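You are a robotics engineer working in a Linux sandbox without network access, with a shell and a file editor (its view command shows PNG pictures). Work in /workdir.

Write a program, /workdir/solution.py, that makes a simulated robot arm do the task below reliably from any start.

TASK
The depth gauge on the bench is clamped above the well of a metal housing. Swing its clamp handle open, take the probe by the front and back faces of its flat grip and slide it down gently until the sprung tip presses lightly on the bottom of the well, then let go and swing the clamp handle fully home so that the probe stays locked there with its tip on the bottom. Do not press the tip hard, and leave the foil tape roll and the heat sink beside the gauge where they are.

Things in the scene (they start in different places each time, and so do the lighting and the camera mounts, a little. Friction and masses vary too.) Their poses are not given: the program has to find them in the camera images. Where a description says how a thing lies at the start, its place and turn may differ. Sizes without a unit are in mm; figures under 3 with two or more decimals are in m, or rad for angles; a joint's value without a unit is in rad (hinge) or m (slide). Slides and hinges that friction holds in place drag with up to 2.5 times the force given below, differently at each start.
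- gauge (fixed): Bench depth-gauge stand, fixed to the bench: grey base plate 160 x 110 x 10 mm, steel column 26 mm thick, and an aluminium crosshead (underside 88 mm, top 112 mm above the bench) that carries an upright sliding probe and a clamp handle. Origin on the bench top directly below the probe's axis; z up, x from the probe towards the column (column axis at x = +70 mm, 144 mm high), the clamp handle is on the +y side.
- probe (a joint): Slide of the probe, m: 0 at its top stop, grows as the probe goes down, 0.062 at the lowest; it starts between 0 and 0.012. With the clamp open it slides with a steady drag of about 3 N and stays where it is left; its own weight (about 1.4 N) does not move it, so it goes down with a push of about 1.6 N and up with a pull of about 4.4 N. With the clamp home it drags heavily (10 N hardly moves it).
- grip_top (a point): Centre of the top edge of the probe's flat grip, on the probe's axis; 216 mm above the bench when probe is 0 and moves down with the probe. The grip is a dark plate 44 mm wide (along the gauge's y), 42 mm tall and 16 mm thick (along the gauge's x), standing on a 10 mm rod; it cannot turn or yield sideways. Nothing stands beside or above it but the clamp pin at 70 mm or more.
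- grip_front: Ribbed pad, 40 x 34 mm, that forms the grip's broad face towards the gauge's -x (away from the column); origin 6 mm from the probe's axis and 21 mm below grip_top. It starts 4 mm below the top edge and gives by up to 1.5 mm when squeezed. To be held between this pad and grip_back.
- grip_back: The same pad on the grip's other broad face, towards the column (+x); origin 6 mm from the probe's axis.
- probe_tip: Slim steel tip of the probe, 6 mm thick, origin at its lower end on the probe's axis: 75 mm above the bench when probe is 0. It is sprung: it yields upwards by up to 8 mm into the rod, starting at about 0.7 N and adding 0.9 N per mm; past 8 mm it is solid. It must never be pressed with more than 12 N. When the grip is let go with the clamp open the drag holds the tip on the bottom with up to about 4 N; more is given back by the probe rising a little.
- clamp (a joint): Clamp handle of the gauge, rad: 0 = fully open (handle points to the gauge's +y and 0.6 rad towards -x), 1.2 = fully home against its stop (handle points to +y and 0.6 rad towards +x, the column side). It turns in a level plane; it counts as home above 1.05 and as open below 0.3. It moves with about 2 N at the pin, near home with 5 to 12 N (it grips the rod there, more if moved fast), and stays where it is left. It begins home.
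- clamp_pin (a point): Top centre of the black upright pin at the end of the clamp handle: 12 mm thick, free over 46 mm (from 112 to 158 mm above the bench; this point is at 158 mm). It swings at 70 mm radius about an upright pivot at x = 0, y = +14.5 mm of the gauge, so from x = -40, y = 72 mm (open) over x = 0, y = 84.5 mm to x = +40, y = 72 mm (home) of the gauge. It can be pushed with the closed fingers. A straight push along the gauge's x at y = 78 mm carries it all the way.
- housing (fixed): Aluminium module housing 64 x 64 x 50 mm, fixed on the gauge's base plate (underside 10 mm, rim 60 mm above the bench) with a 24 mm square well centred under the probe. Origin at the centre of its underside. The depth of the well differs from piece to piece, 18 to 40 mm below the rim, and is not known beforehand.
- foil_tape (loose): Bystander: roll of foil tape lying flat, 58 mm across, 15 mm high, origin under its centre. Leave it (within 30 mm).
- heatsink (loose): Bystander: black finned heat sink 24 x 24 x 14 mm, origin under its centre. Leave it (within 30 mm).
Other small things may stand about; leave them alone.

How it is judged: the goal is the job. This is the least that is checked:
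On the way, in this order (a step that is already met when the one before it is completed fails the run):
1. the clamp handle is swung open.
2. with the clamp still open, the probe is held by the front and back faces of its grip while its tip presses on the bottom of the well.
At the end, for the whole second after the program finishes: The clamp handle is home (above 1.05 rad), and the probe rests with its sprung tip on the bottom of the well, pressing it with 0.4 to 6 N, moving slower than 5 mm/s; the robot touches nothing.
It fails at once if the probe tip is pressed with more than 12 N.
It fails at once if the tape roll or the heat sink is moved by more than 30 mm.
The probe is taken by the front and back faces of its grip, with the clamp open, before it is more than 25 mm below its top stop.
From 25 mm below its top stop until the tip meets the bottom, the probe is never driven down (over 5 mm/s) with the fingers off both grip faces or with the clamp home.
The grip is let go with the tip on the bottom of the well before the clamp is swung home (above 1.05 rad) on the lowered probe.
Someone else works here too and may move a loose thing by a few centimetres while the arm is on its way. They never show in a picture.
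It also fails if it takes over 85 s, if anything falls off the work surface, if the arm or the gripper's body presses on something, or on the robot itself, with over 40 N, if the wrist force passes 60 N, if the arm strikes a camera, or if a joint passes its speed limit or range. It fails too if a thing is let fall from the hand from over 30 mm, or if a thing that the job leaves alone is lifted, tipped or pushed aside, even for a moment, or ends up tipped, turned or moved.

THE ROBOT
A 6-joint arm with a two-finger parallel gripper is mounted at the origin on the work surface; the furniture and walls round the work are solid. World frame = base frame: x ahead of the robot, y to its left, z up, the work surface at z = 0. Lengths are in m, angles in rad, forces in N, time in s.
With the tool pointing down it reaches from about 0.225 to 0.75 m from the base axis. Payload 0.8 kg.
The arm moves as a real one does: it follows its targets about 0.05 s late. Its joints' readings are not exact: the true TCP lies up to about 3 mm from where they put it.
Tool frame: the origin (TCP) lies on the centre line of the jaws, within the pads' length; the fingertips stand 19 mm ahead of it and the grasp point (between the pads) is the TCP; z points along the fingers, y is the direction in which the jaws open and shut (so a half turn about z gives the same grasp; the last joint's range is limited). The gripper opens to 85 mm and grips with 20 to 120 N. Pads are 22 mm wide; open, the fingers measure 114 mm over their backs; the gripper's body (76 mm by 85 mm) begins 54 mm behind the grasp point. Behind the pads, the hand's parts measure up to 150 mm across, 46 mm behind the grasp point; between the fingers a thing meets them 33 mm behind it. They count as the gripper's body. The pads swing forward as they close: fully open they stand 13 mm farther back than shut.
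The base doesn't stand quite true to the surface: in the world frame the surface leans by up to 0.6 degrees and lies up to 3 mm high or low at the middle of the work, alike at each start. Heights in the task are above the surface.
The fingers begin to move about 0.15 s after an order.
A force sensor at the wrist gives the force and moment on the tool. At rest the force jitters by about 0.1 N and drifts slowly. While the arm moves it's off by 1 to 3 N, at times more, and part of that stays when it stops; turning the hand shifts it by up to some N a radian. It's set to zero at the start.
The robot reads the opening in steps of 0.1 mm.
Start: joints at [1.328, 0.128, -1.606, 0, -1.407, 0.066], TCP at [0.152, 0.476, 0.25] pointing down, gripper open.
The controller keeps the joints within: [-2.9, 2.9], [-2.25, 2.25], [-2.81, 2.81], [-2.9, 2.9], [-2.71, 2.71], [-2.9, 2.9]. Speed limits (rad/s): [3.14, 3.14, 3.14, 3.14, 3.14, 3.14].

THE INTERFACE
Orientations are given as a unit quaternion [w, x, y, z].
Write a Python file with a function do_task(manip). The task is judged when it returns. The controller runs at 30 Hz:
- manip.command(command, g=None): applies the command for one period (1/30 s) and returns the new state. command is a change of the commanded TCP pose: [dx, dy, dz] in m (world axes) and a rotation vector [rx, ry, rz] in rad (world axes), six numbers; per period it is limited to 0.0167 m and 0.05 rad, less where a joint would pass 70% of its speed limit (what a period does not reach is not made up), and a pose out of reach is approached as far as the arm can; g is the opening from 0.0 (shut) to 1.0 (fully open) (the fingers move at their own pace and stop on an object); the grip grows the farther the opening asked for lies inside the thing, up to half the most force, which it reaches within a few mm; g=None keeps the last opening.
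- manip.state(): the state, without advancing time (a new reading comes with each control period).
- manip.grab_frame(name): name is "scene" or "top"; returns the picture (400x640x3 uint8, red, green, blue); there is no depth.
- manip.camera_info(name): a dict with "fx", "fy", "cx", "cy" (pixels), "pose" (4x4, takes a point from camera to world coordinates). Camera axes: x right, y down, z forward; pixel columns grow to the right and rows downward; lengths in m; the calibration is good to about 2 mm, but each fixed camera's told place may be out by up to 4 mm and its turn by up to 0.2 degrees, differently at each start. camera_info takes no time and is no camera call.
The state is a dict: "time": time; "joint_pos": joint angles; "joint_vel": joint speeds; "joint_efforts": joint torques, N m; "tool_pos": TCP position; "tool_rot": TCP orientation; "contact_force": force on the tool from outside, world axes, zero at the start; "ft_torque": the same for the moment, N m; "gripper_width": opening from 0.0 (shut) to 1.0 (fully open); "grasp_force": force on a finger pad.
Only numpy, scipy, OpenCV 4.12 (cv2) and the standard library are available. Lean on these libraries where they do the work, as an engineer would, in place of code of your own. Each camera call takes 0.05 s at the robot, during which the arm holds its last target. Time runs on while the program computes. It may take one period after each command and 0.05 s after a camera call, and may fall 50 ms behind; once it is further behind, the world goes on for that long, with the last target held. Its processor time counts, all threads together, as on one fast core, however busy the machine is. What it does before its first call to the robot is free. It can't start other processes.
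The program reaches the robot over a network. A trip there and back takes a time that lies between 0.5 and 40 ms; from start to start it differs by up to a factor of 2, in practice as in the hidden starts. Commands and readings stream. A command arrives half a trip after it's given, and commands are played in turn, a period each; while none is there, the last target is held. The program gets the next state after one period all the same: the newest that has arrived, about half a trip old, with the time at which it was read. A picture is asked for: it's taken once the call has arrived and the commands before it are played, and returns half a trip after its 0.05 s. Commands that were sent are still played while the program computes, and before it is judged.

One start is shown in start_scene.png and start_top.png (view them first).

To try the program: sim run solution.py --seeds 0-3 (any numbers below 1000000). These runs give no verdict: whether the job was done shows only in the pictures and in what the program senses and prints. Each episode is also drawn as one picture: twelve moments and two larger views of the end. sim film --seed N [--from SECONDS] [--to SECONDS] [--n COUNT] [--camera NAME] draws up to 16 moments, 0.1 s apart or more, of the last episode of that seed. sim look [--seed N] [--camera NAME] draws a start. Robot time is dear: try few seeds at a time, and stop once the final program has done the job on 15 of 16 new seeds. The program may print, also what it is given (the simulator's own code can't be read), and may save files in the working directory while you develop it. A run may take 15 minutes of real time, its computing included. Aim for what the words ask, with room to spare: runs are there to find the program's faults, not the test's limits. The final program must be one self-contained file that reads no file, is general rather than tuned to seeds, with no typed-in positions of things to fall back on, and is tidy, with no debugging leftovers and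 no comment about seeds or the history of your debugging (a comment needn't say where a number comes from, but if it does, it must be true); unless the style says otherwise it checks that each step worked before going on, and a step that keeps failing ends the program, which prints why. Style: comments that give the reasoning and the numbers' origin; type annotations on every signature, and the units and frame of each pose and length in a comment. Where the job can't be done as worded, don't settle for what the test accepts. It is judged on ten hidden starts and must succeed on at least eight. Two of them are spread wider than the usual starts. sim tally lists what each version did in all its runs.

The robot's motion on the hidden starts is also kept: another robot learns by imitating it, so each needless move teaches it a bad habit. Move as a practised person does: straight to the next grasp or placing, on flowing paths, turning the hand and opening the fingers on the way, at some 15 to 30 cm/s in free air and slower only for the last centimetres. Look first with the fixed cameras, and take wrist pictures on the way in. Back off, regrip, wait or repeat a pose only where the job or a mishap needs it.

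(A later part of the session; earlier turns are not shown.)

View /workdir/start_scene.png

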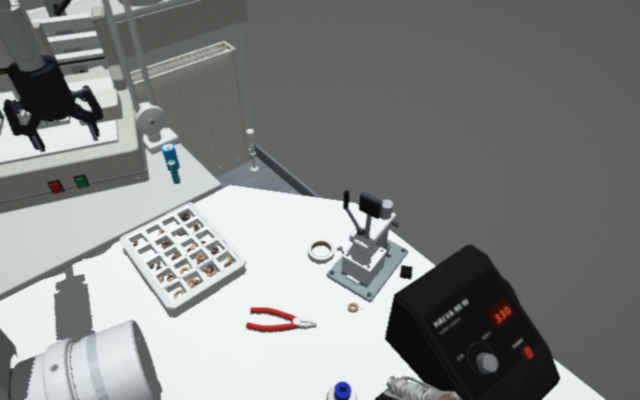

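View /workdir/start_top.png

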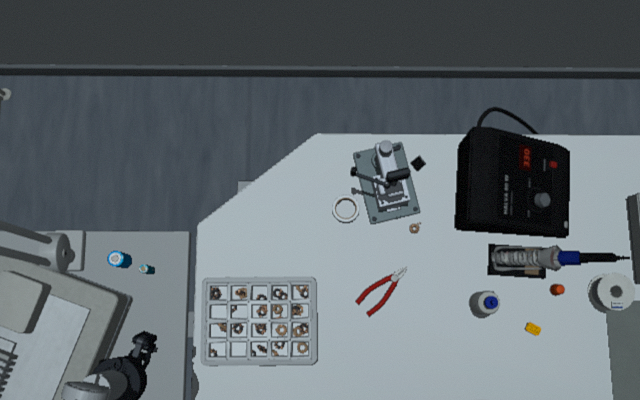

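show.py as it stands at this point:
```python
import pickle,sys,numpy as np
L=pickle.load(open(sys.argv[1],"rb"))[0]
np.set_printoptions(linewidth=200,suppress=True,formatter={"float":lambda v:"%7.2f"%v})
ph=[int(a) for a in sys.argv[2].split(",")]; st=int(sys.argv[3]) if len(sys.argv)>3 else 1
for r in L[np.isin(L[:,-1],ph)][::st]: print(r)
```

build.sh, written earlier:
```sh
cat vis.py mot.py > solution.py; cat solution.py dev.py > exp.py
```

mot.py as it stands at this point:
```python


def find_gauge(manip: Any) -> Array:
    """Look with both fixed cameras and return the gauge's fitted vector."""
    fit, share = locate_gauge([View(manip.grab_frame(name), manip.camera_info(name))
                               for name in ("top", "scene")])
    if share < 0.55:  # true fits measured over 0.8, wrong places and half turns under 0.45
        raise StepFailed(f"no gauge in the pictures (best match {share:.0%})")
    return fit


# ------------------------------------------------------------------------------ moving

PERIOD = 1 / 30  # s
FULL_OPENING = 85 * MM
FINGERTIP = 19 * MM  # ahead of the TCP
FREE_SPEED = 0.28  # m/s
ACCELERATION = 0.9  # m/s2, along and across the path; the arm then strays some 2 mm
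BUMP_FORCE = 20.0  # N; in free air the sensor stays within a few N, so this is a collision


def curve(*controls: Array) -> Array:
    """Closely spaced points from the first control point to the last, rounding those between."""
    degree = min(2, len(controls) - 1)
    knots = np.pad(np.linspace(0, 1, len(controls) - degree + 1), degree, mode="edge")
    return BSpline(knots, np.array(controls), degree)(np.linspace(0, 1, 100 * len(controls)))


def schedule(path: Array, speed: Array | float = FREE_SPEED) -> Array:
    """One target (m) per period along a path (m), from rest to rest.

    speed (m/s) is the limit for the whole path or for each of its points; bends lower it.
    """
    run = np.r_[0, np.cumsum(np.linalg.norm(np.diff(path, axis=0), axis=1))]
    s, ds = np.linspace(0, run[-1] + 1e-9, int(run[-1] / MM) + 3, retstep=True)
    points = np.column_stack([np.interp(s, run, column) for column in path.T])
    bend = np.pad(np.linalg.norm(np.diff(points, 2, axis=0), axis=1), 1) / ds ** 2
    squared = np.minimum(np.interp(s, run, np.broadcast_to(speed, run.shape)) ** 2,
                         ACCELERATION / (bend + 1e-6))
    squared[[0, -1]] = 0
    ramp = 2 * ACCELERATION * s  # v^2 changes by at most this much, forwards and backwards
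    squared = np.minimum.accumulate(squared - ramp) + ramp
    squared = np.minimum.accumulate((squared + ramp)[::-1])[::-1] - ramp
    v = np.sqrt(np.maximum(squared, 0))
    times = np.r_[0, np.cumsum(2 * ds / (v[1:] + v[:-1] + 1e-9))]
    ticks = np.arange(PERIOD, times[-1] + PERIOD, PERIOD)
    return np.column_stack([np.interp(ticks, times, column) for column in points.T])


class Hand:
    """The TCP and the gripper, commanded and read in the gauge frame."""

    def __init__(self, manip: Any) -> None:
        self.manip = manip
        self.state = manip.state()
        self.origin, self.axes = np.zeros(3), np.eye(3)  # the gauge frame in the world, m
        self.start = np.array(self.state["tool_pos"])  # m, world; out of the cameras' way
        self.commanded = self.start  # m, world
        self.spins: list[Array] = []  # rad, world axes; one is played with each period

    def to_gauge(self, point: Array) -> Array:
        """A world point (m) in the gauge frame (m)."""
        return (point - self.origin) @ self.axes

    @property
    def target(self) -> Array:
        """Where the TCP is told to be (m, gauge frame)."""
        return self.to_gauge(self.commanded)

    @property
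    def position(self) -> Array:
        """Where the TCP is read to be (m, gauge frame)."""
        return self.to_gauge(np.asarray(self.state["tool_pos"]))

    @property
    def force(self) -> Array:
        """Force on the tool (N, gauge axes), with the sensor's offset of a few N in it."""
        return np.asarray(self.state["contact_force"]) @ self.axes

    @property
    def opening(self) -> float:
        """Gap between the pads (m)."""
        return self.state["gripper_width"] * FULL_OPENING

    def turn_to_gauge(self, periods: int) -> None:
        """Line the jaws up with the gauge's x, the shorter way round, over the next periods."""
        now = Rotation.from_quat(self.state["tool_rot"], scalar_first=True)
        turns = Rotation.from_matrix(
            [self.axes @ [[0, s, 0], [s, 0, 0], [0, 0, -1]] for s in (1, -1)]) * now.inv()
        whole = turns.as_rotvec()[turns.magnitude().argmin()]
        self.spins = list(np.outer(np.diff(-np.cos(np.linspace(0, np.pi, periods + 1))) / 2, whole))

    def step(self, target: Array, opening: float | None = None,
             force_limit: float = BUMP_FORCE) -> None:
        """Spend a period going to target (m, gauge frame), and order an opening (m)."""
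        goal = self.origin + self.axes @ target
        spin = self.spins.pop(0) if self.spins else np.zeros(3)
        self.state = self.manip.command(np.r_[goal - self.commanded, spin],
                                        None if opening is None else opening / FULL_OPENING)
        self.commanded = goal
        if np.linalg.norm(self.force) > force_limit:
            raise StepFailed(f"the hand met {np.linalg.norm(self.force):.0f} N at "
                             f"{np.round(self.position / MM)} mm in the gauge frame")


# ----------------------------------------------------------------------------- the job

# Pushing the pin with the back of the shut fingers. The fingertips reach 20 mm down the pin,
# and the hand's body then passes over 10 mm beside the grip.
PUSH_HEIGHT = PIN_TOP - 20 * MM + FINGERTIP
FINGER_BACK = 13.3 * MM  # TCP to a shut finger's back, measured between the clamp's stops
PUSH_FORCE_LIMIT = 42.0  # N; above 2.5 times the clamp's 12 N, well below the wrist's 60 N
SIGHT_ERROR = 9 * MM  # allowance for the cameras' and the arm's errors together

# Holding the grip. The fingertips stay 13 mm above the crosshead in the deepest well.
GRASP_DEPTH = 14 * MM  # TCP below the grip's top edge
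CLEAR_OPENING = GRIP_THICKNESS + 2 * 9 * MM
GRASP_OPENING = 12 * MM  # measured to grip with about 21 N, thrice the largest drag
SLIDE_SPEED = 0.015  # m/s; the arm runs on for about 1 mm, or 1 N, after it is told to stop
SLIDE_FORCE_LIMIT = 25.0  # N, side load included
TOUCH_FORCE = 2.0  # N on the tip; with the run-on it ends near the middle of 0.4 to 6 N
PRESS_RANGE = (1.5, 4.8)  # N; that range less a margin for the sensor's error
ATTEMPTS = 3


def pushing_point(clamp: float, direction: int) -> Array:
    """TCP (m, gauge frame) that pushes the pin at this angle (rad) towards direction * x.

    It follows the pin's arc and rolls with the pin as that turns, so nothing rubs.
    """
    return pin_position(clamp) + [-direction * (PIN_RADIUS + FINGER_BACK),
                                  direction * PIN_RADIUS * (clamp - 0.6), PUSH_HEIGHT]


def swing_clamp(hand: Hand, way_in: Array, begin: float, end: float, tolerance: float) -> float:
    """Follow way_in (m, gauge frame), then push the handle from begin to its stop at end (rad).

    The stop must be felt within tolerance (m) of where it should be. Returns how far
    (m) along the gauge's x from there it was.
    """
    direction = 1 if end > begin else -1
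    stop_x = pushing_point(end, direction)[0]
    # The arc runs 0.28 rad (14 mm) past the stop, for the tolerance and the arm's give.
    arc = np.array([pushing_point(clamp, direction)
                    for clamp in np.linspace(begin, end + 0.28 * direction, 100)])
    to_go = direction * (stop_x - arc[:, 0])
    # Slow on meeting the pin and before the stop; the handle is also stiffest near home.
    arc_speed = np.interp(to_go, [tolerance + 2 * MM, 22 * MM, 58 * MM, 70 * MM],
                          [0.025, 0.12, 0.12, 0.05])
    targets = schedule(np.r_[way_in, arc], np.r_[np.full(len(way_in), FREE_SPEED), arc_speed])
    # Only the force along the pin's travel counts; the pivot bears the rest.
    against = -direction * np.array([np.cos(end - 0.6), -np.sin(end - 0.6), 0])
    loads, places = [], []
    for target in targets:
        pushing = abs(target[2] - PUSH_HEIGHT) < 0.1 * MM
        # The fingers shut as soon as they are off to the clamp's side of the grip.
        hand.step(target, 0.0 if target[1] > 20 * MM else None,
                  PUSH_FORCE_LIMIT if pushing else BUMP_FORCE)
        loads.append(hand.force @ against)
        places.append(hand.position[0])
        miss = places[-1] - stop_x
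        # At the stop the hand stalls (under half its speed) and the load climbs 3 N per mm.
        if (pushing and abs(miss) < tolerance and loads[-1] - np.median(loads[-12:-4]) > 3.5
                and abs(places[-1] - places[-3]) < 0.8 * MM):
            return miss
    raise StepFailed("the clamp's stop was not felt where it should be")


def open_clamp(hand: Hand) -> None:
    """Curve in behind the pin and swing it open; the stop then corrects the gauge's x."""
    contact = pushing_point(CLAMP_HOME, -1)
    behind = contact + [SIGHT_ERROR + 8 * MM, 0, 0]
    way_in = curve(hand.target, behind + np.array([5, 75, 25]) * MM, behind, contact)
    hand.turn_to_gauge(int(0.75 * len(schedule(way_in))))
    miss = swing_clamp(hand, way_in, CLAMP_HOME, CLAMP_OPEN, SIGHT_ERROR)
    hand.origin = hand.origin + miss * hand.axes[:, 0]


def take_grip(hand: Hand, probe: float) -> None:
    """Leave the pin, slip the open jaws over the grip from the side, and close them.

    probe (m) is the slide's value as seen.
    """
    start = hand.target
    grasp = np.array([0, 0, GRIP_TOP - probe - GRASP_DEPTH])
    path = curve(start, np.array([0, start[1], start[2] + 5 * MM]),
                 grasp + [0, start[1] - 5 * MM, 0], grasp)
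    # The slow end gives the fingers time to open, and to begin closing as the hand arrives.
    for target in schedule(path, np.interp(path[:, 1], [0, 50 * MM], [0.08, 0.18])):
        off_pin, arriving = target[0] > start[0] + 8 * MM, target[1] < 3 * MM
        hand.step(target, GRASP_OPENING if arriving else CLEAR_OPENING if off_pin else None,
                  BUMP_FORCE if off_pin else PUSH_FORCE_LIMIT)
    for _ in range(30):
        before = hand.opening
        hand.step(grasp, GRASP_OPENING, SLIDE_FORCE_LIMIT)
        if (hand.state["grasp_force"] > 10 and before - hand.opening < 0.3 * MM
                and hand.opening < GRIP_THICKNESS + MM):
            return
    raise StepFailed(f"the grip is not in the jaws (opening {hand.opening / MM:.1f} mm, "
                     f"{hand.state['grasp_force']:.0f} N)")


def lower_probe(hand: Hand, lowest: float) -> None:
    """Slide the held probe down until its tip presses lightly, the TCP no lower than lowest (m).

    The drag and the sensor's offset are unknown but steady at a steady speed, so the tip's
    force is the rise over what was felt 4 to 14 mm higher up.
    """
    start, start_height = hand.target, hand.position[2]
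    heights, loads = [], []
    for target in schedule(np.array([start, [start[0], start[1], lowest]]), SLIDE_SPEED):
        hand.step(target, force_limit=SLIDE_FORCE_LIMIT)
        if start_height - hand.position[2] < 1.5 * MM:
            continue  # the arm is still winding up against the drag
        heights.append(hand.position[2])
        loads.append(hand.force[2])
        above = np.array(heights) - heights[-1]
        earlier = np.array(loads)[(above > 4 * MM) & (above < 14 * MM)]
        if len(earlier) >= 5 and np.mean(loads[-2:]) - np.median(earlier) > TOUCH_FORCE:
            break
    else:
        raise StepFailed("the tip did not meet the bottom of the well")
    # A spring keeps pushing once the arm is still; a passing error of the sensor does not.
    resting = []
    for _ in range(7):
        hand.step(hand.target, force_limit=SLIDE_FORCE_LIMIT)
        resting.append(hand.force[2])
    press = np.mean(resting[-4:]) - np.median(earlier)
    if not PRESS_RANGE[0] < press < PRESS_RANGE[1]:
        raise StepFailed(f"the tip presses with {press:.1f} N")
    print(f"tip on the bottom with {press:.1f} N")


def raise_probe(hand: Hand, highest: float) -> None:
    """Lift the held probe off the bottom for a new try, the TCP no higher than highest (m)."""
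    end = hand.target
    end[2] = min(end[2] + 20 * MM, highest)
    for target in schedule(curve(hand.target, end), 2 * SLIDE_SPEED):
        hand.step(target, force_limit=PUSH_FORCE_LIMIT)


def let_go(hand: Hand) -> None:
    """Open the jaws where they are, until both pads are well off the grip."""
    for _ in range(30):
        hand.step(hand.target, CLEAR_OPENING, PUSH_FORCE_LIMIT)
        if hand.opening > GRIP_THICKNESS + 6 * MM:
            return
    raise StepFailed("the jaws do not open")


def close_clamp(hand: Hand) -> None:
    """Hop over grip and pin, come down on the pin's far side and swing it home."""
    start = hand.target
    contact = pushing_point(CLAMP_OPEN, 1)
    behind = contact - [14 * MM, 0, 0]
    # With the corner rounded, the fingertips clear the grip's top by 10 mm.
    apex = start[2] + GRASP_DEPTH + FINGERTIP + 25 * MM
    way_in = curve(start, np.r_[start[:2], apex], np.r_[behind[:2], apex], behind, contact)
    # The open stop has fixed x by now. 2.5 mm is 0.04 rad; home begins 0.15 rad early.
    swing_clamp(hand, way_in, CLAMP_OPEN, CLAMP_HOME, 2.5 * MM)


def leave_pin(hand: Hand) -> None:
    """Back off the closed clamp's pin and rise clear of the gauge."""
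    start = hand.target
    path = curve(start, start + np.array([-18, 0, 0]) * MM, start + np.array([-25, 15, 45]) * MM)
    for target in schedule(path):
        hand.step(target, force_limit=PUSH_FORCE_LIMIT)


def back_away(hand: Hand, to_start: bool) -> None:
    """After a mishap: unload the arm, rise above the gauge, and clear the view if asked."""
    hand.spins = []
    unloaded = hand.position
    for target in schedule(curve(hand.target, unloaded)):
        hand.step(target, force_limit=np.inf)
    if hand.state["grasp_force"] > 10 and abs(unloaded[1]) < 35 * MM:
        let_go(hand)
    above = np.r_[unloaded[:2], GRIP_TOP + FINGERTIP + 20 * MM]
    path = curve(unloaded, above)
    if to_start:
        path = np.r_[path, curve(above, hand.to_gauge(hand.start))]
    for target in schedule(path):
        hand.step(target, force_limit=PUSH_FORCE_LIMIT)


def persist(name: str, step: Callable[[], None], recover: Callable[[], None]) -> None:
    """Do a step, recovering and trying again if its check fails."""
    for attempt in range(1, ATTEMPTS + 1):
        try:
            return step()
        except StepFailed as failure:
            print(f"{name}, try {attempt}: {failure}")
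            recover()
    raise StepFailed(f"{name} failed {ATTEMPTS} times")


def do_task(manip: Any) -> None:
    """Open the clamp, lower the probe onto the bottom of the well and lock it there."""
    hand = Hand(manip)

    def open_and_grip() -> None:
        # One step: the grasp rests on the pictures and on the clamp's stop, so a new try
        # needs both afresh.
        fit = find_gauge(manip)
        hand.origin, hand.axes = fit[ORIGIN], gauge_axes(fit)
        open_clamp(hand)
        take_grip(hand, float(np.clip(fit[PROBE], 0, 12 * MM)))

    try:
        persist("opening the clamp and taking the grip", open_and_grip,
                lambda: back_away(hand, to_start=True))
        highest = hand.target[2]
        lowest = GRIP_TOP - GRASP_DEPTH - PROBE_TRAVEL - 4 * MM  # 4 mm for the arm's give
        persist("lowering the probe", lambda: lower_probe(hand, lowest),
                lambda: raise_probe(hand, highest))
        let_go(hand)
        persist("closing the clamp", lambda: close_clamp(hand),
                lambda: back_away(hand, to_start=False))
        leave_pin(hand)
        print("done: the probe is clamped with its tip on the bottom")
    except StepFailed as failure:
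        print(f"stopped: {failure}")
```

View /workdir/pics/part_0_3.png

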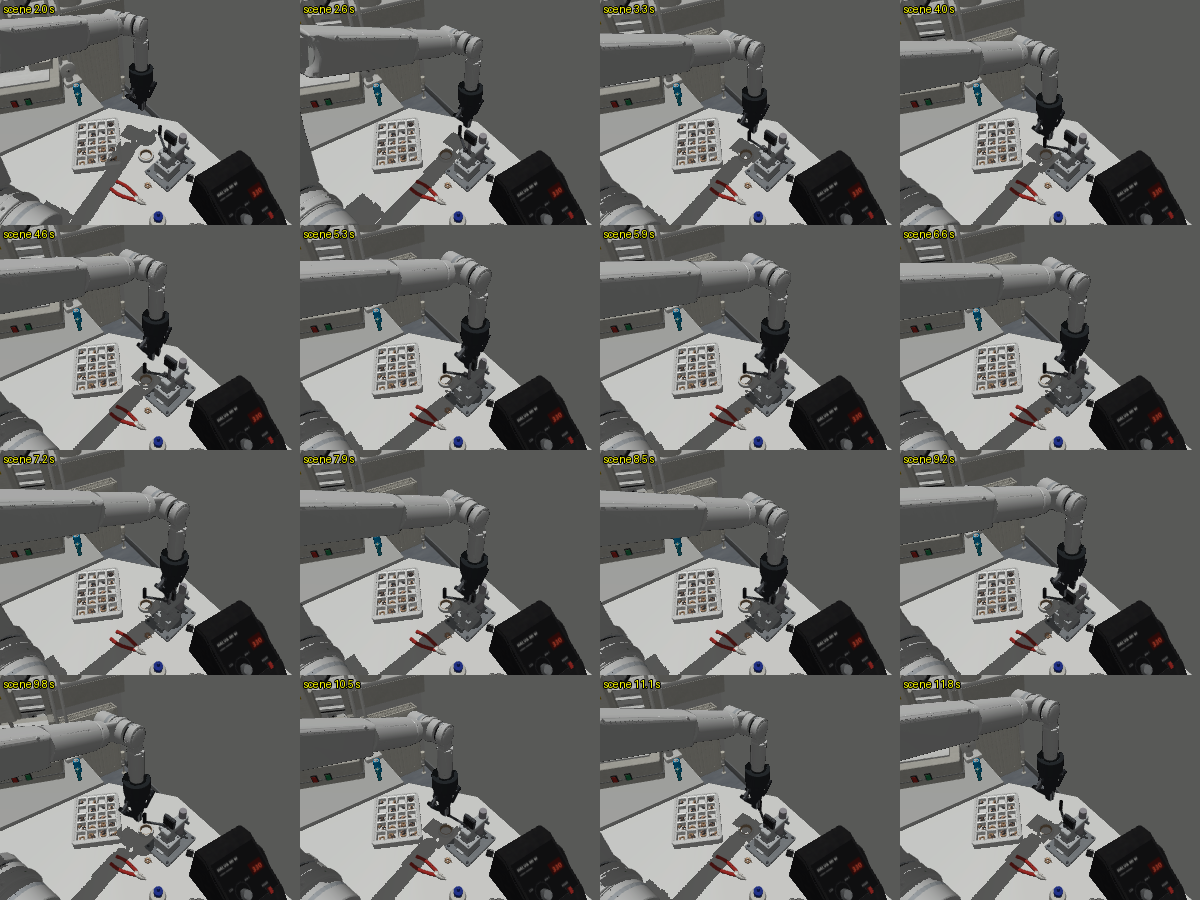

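```bash
cd /workdir; sed -i 's/^TOUCH_FORCE = 2.0 /TOUCH_FORCE = 2.5 /; s/^SLIDE_SPEED = 0.015 .*/SLIDE_SPEED = 0.015  # m\/s; the arm runs on for under 1 mm after it is told to stop/' mot.py; sh build.sh
cat > audit.py <<'E'
_fg=find_gauge
def find_gauge(m):
    f=_fg(m).copy(); f[ORIGIN]+=gauge_axes(f)@(np.array(OFF)*MM); return f
_dev=do_task
def do_task(manip):
    _dev(manip)
    h=INFO["hand"]; L=np.array(LOG); zg=L[L[:,-1]==3][-1,6]*MM
    for _ in range(30): h.step(h.target)
    c=pushing_point(CLAMP_HOME,-1); b=c+[.015,0,0]; s=h.target
    swing_clamp(h,curve(s,np.r_[b[:2],s[2]+.01],b,c),CLAMP_HOME,0,5*MM)
    s=h.target
    for p in schedule(curve(s,s+[.02,0,0],np.array([0,.07,.22]),np.array([0,0,.22]),np.array([0,0,zg])),.15): h.step(p,.034 if p[2]>.18 else None)
    for i in range(30): h.step(h.target,max(.012,.022-i*.0005))
    out=[]
    for i in range(75):
        h.step(h.target+[0,0,.00015]); out.append((h.position[2]-zg,h.force[2]))
    o=np.array(out).reshape(-1,3,2).mean(1)
    print(" ".join("%.1f:%.1f"%(a*1e3,b) for a,b in o))
E
(cat exp.py; echo "OFF=(0,6,5)"; cat audit.py) > e1.py; (cat exp.py; echo "OFF=(0,-6,-5)"; cat audit.py) > e2.py; sim run e1.py --seeds 13; sim run e2.py --seeds 14
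```

```text
seed 13: stopped at 22.62 s: the program stopped with an error, or used up its computing time (22.62 s, 0.18 s of it while the program computed)
  peaks (forces smoothed over 0.04 s; joint_speed as a share of its limit): {'wrist_N': 26.74, 'joint_speed': 0.26}
  printed:
    Traceback (most recent call last):
      File "/workdir/e1.py", line 626, in do_task
        _dev(manip)
        ~~~~^^^^^^^
      File "/workdir/e1.py", line 619, in do_task
        print(key,"T %.1f"%L[-1,0],"p0 %.1f hand travel %.1f seen travel %.1f clamp %.2f share %.2f"%(p0*1e3,travel,(fit[PROBE]-p0)*1e3,fit[CLAMP],sh),"grasp x %.1f"%G[-1,4],"drag %.1f"%np.median(S[:,9]),"peaks",[round(float(np.linalg.norm(L[L[:,-1]==k][:,7:10],axis=1).max())) for k in range(1,7)])
                                                                                                                                                                                                                                 ~~~~~~~~~~~~~~~~~~~~~~~~~~~~~~~~~~~~~~~~~~~~~~~~^^
    ValueError: zero-size array to reduction operation maximum which has no identity
    share 0.93 [511. 164.] yaw -30 miss -5.0 tip on the bottom with 3.6 N
    closing the clamp, try 1: the clamp's stop was not felt where it should be
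    closing the clamp, try 2: the clamp's stop was not felt where it should be
    closing the clamp, try 3: the clamp's stop was not felt where it should be
    stopped: closing the clamp failed 3 times
seed 13 drawn, picture: /workdir/pics/film_23_13.png
1 run
seed 14: ran (20.61 s, 0.27 s of it while the program computed)
  peaks (forces smoothed over 0.04 s; joint_speed as a share of its limit): {'wrist_N': 13.43, 'joint_speed': 0.39}
  printed:
    share 0.93 [485. 147.] yaw 26 miss -3.4 tip on the bottom with 2.7 N
    miss -0.1 done: the probe is clamped with its tip on the bottom
    097904 T 11.0 p0 8.7 hand travel 33.6 seen travel 33.3 clamp 1.20 share 0.82 grasp x -0.1 drag 2.7 peaks [10, 13, 8, 8, 11, 12]
    miss -0.0 0.7:0.5 0.7:-1.6 0.9:-2.5 1.5:-2.9 2.1:-3.5 2.6:-3.9 3.1:-4.1 3.5:-5.2 3.9:-5.5 4.5:-5.7 5.0:-5.6 5.5:-5.7 6.0:-5.8 6.5:-5.8 6.9:-5.8 7.4:-5.9 7.8:-5.8 8.3:-5.9 8.7:-5.9 9.2:-5.7 9.6:-5.7 10.1:-5.7 10.5:-5.9 11.0:-5.8 11.4:-5.8
seed 14 drawn, picture: /workdir/pics/film_24_14.png
1 run
```

```bash
cd /workdir; python3 show.py data/log097159.pkl 1 | tail -60; python3 show.py data/log097159.pkl 2 | tail -6;  python3 show.py data/log097159.pkl 5 | head -105 | tail -75
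```

View /workdir/pics/film_23_13.png

```text
[   2.62   77.54   97.94  166.75   79.23  103.00  168.10    0.69    1.53    0.45    0.00    0.00    1.00]
[   2.66   76.77   92.80  165.04   78.40   99.56  167.03    0.66    1.56    0.02    0.00    0.00    1.00]
[   2.69   75.45   86.79  163.04   77.29   95.15  165.61    1.23    2.04    0.79    0.00    0.00    1.00]
[   2.73   73.50   80.88  161.07   75.91   89.76  163.94    1.88    1.45    0.24    0.00    0.00    1.00]
[   2.76   71.11   76.15  159.49   74.09   83.74  162.00    0.51    0.62   -0.03    0.00    0.00    1.00]
[   2.79   68.40   72.70  158.34   71.70   78.05  160.23    0.21    0.44    0.20    0.00    0.00    1.00]
[   2.83   65.46   70.41  157.58   68.92   73.32  158.84   -0.40   -0.27   -0.22    0.00    0.00    1.00]
[   2.86   62.41   69.14  157.16   65.96   69.98  157.97    0.55    0.12   -0.21    0.00    0.00    1.00]
[   2.89   60.01   68.72  157.02   63.20   67.90  157.63   -0.45   -0.13    0.51    0.00    0.00    1.00]
[   2.92   58.53   68.92  157.00   60.64   67.04  157.64   -0.50   -0.36   -0.09    0.00    0.00    1.00]
[   2.96   57.27   69.87  157.00   58.74   67.15  157.85   -0.09    0.50    0.39    0.00    0.00    1.00]
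[   2.99   55.92   70.85  157.00   57.37   68.21  158.17    0.17    0.11    0.34    0.00    0.00    1.00]
[   3.02   54.56   71.80  157.00   56.17   69.59  158.29   -0.52    0.71    0.25    0.00    0.00    1.00]
[   3.06   53.17   72.73  157.00   54.98   70.96  158.26   -0.11    0.61    0.17    0.00    0.00    1.00]
[   3.09   51.76   73.62  157.00   53.67   72.27  158.22   -0.31    0.82    0.10    0.00    0.00    1.00]
[   3.12   50.34   74.48  157.00   52.47   73.43  158.27    2.49   -2.17    0.43   -0.00    1.68    1.00]
[   3.16   48.84   75.35  157.00   51.64   74.24  158.27    2.68   -1.98    0.68   -0.00    1.54    1.00]
[   3.19   47.07   76.31  157.00   50.64   74.98  158.09    3.73   -2.33    1.11   -0.00    1.66    1.00]
[   3.23   44.93   77.39  157.00   49.29   75.86  157.94    4.11   -1.68    2.31   -0.00    1.80    1.00]
[   3.26   42.34   78.58  157.00   47.51   76.92  157.86    4.55   -1.92    2.71   -0.00    1.85    1.00]
[   3.29   39.19   79.88  157.00   45.25   78.10  157.90    5.09   -2.04    1.86   -0.00    1.95    1.00]
[   3.33   35.49   81.20  157.00   42.39   79.40  157.92    4.52   -0.54    1.96   -0.00    2.07    1.00]
[   3.36   31.65   82.33  157.00   38.89   80.86  157.91    4.53    0.32    1.84   -0.00    2.16    1.00]
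[   3.39   27.76   83.26  157.00   34.91   82.29  157.99    5.04    0.12    1.15   -0.00    2.21    1.00]
[   3.42   23.82   83.96  157.00   30.49   83.61  157.97    4.59    1.30    1.29   -0.00    2.24    1.00]
[   3.46   19.85   84.45  157.00   26.04   84.59  157.97    4.17    1.68    2.15   -0.00    2.23    1.00]
[   3.49   15.86   84.71  157.00   21.62   85.32  157.98    3.18    1.77    1.95   -0.00    2.22    1.00]
[   3.52   11.86   84.74  157.00   17.29   85.79  158.01    3.74    2.52    1.97   -0.00    2.21    1.00]
[   3.56    7.87   84.54  157.00   13.01   85.90  157.97    4.54    2.16    1.66   -0.00    2.20    1.00]
[   3.59    3.89   84.11  157.00    8.79   85.84  157.97    4.49    3.02    1.67   -0.00    2.19    1.00]
[   3.62    0.08   83.48  157.00    4.64   85.53  157.93    4.25    2.59    1.43   -0.00    2.18    1.00]
[   3.66   -2.91   82.82  157.00    0.66   84.95  157.96    4.28    3.05    2.01   -0.00    2.13    1.00]
[   3.69   -5.15   82.23  157.00   -2.92   84.26  157.95    3.51    1.92    0.88   -0.00    2.08    1.00]
[   3.73   -6.82   81.74  157.00   -5.78   83.54  158.03    2.13    2.65    1.14   -0.00    2.06    1.00]
[   3.76   -8.10   81.33  157.00   -7.85   82.91  158.04    2.32    2.99    1.19   -0.00    2.05    1.00]
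[   3.79   -9.07   81.00  157.00   -9.22   82.45  158.07    3.29    2.97    1.48   -0.00    2.06    1.00]
[   3.83   -9.89   80.70  157.00  -10.09   82.08  158.08    3.39    3.16    1.24   -0.00    2.09    1.00]
[   3.86  -10.68   80.41  157.00  -10.70   81.81  158.01    3.18    3.25    0.85   -0.00    2.15    1.00]
[   3.89  -11.45   80.11  157.00  -11.17   81.56  157.97    3.07    3.66    1.67   -0.00    2.22    1.00]
[   3.92  -12.23   79.80  157.00  -11.71   81.34  157.95    2.97    4.00    2.09   -0.00    2.29    1.00]
[   3.96  -13.00   79.48  157.00  -12.29   81.05  157.91    2.97    4.45    2.51   -0.00    2.36    1.00]
[   3.99  -13.76   79.15  157.00  -12.92   80.74  157.89    3.46    4.58    2.45   -0.00    2.41    1.00]
[   4.03  -14.52   78.81  157.00  -13.63   80.43  157.91    2.85    4.68    2.28   -0.00    2.46    1.00]
[   4.06  -15.28   78.46  157.00  -14.42   80.08  157.89    2.59    4.98    2.20   -0.00    2.50    1.00]
[   4.09  -16.03   78.10  157.00  -15.19   79.71  157.87    2.70    5.13    2.31   -0.00    2.50    1.00]
[   4.12  -16.78   77.73  157.00  -16.00   79.37  157.88    2.59    5.13    2.26   -0.00    2.49    1.00]
[   4.16  -17.52   77.35  157.00  -16.76   78.99  157.87    2.79    5.43    2.24   -0.00    2.49    1.00]
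[   4.19  -18.26   76.97  157.00  -17.51   78.64  157.88    4.60    6.21    0.85   -0.00    1.11    1.00]
[   4.22  -18.99   76.57  157.00  -18.38   77.97  157.63    2.14    5.14    1.30   -0.00    2.33    1.00]
[   4.26  -19.72   76.16  157.00  -19.17   77.49  157.47    2.51    5.03    1.89   -0.00    2.35    1.00]
[   4.29  -20.44   75.74  157.00  -19.89   77.15  157.47    2.50    5.28    1.73   -0.00    2.38    1.00]
[   4.33  -21.16   75.32  157.00  -20.60   76.77  157.53    2.65    5.57    1.84   -0.00    2.39    1.00]
[   4.36  -21.87   74.88  157.00  -21.31   76.37  157.57    1.98    5.41    1.55   -0.00    2.39    1.00]
[   4.39  -22.57   74.44  157.00  -22.03   75.96  157.61    2.59    5.66    1.86   -0.00    2.40    1.00]
[   4.42  -23.27   73.99  157.00  -22.73   75.56  157.65    2.61    5.47    1.93   -0.00    2.41    1.00]
[   4.46  -23.96   73.52  157.00  -23.51   75.07  157.57    2.13    5.12    1.63   -0.00    2.41    1.00]
[   4.49  -24.65   73.05  157.00  -24.22   74.57  157.52    1.77    3.36    0.19   -0.00    1.70    1.00]
[   4.53  -25.33   72.57  157.00  -24.87   73.98  157.46    4.05    6.54    0.82   -0.00    3.54    1.00]
[   4.56  -26.01   72.08  157.00  -25.15   73.83  157.50    5.59    7.32    1.08   -0.00    4.21    1.00]
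[   4.59  -26.67   71.58  157.00  -25.23   73.84  157.75    6.37    7.81   -0.32   -0.00    7.56    1.00]
[   5.66   -0.00   -0.00  200.66   -0.17   -0.33  201.61   -0.16    0.81    0.04   28.16    0.00    2.00]
[   5.69   -0.00   -0.00  200.66   -0.11   -0.32  201.56    0.31    0.75    0.14   23.22    0.00    2.00]
[   5.72   -0.00   -0.00  200.66    0.90   -0.30  201.72   11.10    0.49   -0.98   18.38    5.49    2.00]
[   5.76   -0.00   -0.00  200.66    2.70   -0.32  201.89   11.15    0.87   -4.03   13.65   12.32    2.00]
[   5.79   -0.00   -0.00  200.66    3.01   -0.30  201.85    7.72    0.49    0.79   12.58   20.84    2.00]
[   5.83   -0.00   -0.00  200.66    3.04   -0.31  201.91    8.70    0.65   -1.32   12.47   21.76    2.00]
[  10.93  -65.80   68.67  159.08  -70.14   69.15  162.84   -0.86    0.60   -0.07    0.00    0.00    5.00]
[  10.96  -62.91   68.67  157.62  -67.92   68.68  159.35   -0.66    1.39   -0.48    0.00    0.00    5.00]
[  10.99  -60.25   68.67  157.08  -65.22   68.12  156.97   -0.59   -0.09   -1.20    0.00    0.00    5.00]
[  11.03  -58.54   68.90  157.00  -62.40   67.85  155.78   -0.30    0.97   -1.28    0.00    0.00    5.00]
[  11.06  -57.28   69.86  157.00  -59.70   68.10  155.66    0.21    0.96   -0.30    0.00    0.00    5.00]
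[  11.09  -55.93   70.84  157.00  -57.53   69.06  156.15   -0.11    0.81    0.17    0.00    0.00    5.00]
[  11.12  -54.56   71.80  157.00  -55.86   70.31  156.82   -0.01    0.48    0.00   -0.00    0.58    5.00]
[  11.16  -53.18   72.72  157.00  -54.88   71.09  157.17   -2.92   -1.23   -2.09   -0.00    1.70    5.00]
[  11.19  -51.77   73.62  157.00  -54.03   71.84  157.16   -3.23   -1.55   -1.72   -0.00    1.66    5.00]
[  11.22  -50.34   74.48  157.00  -52.92   72.71  157.06   -3.00   -1.19   -1.13   -0.00    1.60    5.00]
[  11.26  -48.84   75.34  157.00  -51.52   73.75  157.00   -2.86   -1.20   -0.13   -0.00    1.50    5.00]
[  11.29  -47.07   76.31  157.00  -50.03   74.88  157.09   -2.91   -0.96   -0.77   -0.00    1.49    5.00]
[  11.32  -44.93   77.39  157.00  -48.39   75.94  157.13   -2.91   -1.10   -1.05   -0.00    1.74    5.00]
[  11.36  -42.35   78.58  157.00  -46.44   77.07  157.21   -3.50   -1.92   -1.65   -0.00    1.61    5.00]
[  11.39  -39.20   79.88  157.00  -44.11   78.34  157.32   -3.54   -0.96   -1.98   -0.00    1.72    5.00]
[  11.43  -35.49   81.20  157.00  -41.25   79.71  157.36   -3.65   -1.13   -1.42   -0.00    1.77    5.00]
[  11.46  -31.66   82.33  157.00  -37.83   81.20  157.40   -4.38    0.12   -2.05   -0.00    1.85    5.00]
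[  11.49  -27.77   83.25  157.00  -34.02   82.61  157.39   -4.72    0.22   -2.80   -0.00    1.89    5.00]
[  11.53  -23.83   83.96  157.00  -30.03   83.86  157.32   -4.96    0.78   -2.12   -0.00    1.91    5.00]
[  11.56  -19.86   84.45  157.00  -25.95   84.83  157.32   -4.32    0.80   -1.70   -0.00    1.95    5.00]
[  11.59  -15.87   84.71  157.00  -21.89   85.55  157.31   -4.54    1.53   -2.30   -0.00    2.02    5.00]
[  11.62  -11.87   84.74  157.00  -17.80   86.00  157.31   -4.04    1.46   -2.56   -0.00    2.11    5.00]
[  11.66   -7.88   84.54  157.00  -13.69   86.20  157.32   -4.14    1.97   -3.01   -0.00    2.22    5.00]
[  11.69   -3.90   84.11  157.00   -9.62   86.19  157.41   -3.83    2.37   -2.42   -0.00    2.34    5.00]
[  11.72   -0.04   83.47  157.00   -5.56   85.87  157.44   -4.24    3.70   -2.86   -0.00    2.45    5.00]
[  11.76    3.26   82.73  157.00   -1.58   85.37  157.48   -3.82    4.96   -3.57   -0.00    2.57    5.00]
[  11.79    5.99   81.99  157.00    2.14   84.70  157.55   -3.17    4.98   -2.32   -0.00    2.64    5.00]
[  11.82    8.26   81.27  157.00    5.37   83.93  157.57   -2.54    5.20   -3.53   -0.00    2.66    5.00]
[  11.86   10.15   80.61  157.00    8.01   83.25  157.60   -2.27    6.01   -3.86   -0.00    2.67    5.00]
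[  11.89   11.74   80.00  157.00   10.23   82.52  157.64   -1.85    5.53   -3.76   -0.00    2.69    5.00]
[  11.93   13.05   79.45  157.00   11.95   81.90  157.67   -1.93    5.97   -3.66   -0.00    2.71    5.00]
[  11.96   14.16   78.97  157.00   13.43   81.31  157.84   -0.75    2.71   -0.44   -0.00    1.71    5.00]
[  11.99   15.10   78.55  157.00   14.55   80.65  158.05   -2.20    4.94   -1.79   -0.00    2.44    5.00]
[  12.03   15.91   78.16  157.00   15.49   80.14  158.19   -2.23    5.28   -2.21   -0.00    2.48    5.00]
[  12.06   16.67   77.78  157.00   16.24   79.72  158.24   -2.03    5.14   -2.33   -0.00    2.50    5.00]
[  12.09   17.42   77.41  157.00   16.94   79.46  158.28   -2.25    5.32   -2.36   -0.00    2.52    5.00]
[  12.12   18.16   77.02  157.00   17.62   79.13  158.26   -2.18    5.96   -2.13   -0.00    2.53    5.00]
[  12.16   18.89   76.62  157.00   18.31   78.80  158.28   -2.34    5.80   -1.86   -0.00    2.53    5.00]
[  12.19   19.62   76.22  157.00   19.02   78.46  158.29   -2.17    5.96   -1.68   -0.00    2.54    5.00]
[  12.22   20.34   75.80  157.00   19.70   78.11  158.31   -2.15    6.29   -1.81   -0.00    2.55    5.00]
[  12.26   21.06   75.38  157.00   20.40   77.74  158.30   -2.29    6.14   -2.31   -0.00    2.56    5.00]
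[  12.29   21.77   74.95  157.00   21.16   77.36  158.33   -1.99    6.18   -1.96   -0.00    2.56    5.00]
[  12.32   22.48   74.50  157.00   21.90   76.94  158.34   -2.16    6.25   -1.85   -0.00    2.57    5.00]
[  12.36   23.17   74.05  157.00   22.61   76.55  158.33   -1.91    6.60   -2.13   -0.00    2.57    5.00]
[  12.39   23.87   73.59  157.00   23.33   75.99  158.35   -1.28    2.45    0.07   -0.00    1.12    5.00]
[  12.43   24.56   73.12  157.00   24.03   75.24  158.45   -2.62    5.18   -0.36   -0.00    2.18    5.00]
[  12.46   25.24   72.64  157.00   24.76   74.72  158.54   -2.52    5.62   -0.60   -0.00    2.27    5.00]
[  12.49   25.91   72.15  157.00   25.44   74.24  158.60   -1.74    5.94   -0.46   -0.00    2.28    5.00]
[  12.53   26.58   71.65  157.00   26.00   73.87  158.56   -3.12    8.01   -0.55   -0.00    3.72    5.00]
[  12.56   27.24   71.15  157.00   26.26   73.73  158.54   -4.43    9.18   -0.70   -0.00    4.48    5.00]
[  12.59   27.90   70.63  157.00   26.44   73.67  158.55   -5.03    9.53   -0.75   -0.00    4.81    5.00]
[  12.62   28.55   70.11  157.00   26.71   73.55  158.63   -5.53   10.21   -0.68   -0.00    5.36    5.00]
[  12.66   29.19   69.58  157.00   26.92   73.38  158.55   -6.24   11.03   -0.39   -0.00    6.00    5.00]
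[  12.69   29.82   69.03  157.00   27.11   73.27  158.62   -7.06   11.84   -0.43   -0.00    6.57    5.00]
[  12.72   30.45   68.49  157.00   27.30   73.13  158.59   -8.22   13.08   -0.57   -0.00    7.15    5.00]
[  12.76   31.07   67.93  157.00   27.21   73.13  158.57   -7.39   10.40    0.56   -0.00    7.00    5.00]
[  12.79   31.68   67.36  157.00   27.48   72.96  158.56  -10.57   13.37    0.55   -0.00    8.04    5.00]
[  12.82   32.28   66.79  157.00   27.76   72.71  158.56  -10.90   14.75    0.97   -0.00    9.11    5.00]
[  12.86   32.88   66.21  157.00   27.86   72.62  158.48  -11.73   15.69    1.53   -0.00    9.65    5.00]
[  12.89   33.47   65.62  157.00   27.79   72.66  158.44   -9.60   13.27    2.05   -0.00    9.77    5.00]
[  12.93   34.01   65.06  157.00   27.91   72.56  158.41  -13.07   16.40    1.88   -0.00   10.34    5.00]
[  12.96   34.29   64.76  157.00   27.98   72.51  158.36  -12.13   17.21    1.67   -0.00   10.89    5.00]
[  12.99   34.58   64.46  157.00   27.98   72.51  158.34  -12.49   17.13    1.26   -0.00   10.81    5.00]
[  13.03   34.65   64.38  157.00   27.74   72.63  158.31  -27.81   24.30   -0.44   -0.00   10.54    5.00]
[  13.96   27.74   72.63  255.71   29.83   72.00  256.48    0.26    0.55    0.21    0.00    0.00    5.00]
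[  13.99   27.73   72.63  257.00   29.54   71.87  256.49    0.12    0.77   -0.38    0.00    0.00    5.00]
[  14.03   27.66   72.63  259.51   29.23   71.64  256.82    0.43    0.42   -0.75    0.00    0.00    5.00]
[  14.06   27.48   72.62  263.00   28.86   71.39  257.98   -0.37    0.56   -0.52    0.00    0.00    5.00]
[  14.09   27.08   72.61  267.48   28.43   71.21  260.43   -0.09    0.52   -1.33    0.00    0.00    5.00]
[  14.12   26.31   72.58  272.92   27.95   71.17  264.30    0.47    0.11   -0.47    0.00    0.00    5.00]
[  14.16   24.91   72.52  279.27   27.24   71.30  269.50    0.49    1.53   -0.74    0.00    0.00    5.00]
[  14.19   22.57   72.43  286.23   26.18   71.40  275.74   -0.21    1.90   -1.10    0.00    0.00    5.00]
[  14.22   19.50   72.31  292.44   24.42   71.50  282.69    0.91    0.53   -0.22    0.00    0.00    5.00]
[  14.26   15.83   72.16  297.71   21.86   71.59  289.78    1.42    1.33    0.06    0.00    0.00    5.00]
[  14.29   11.54   72.00  302.15   18.64   71.66  296.18    0.81    0.65   -0.31    0.00    0.00    5.00]
Traceback (most recent call last):
  File "/workdir/show.py", line 5, in <module>
    for r in L[np.isin(L[:,-1],ph)][::st]: print(r)
                                           ~~~~~^^^
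BrokenPipeError: [Errno 32] Broken pipe
```

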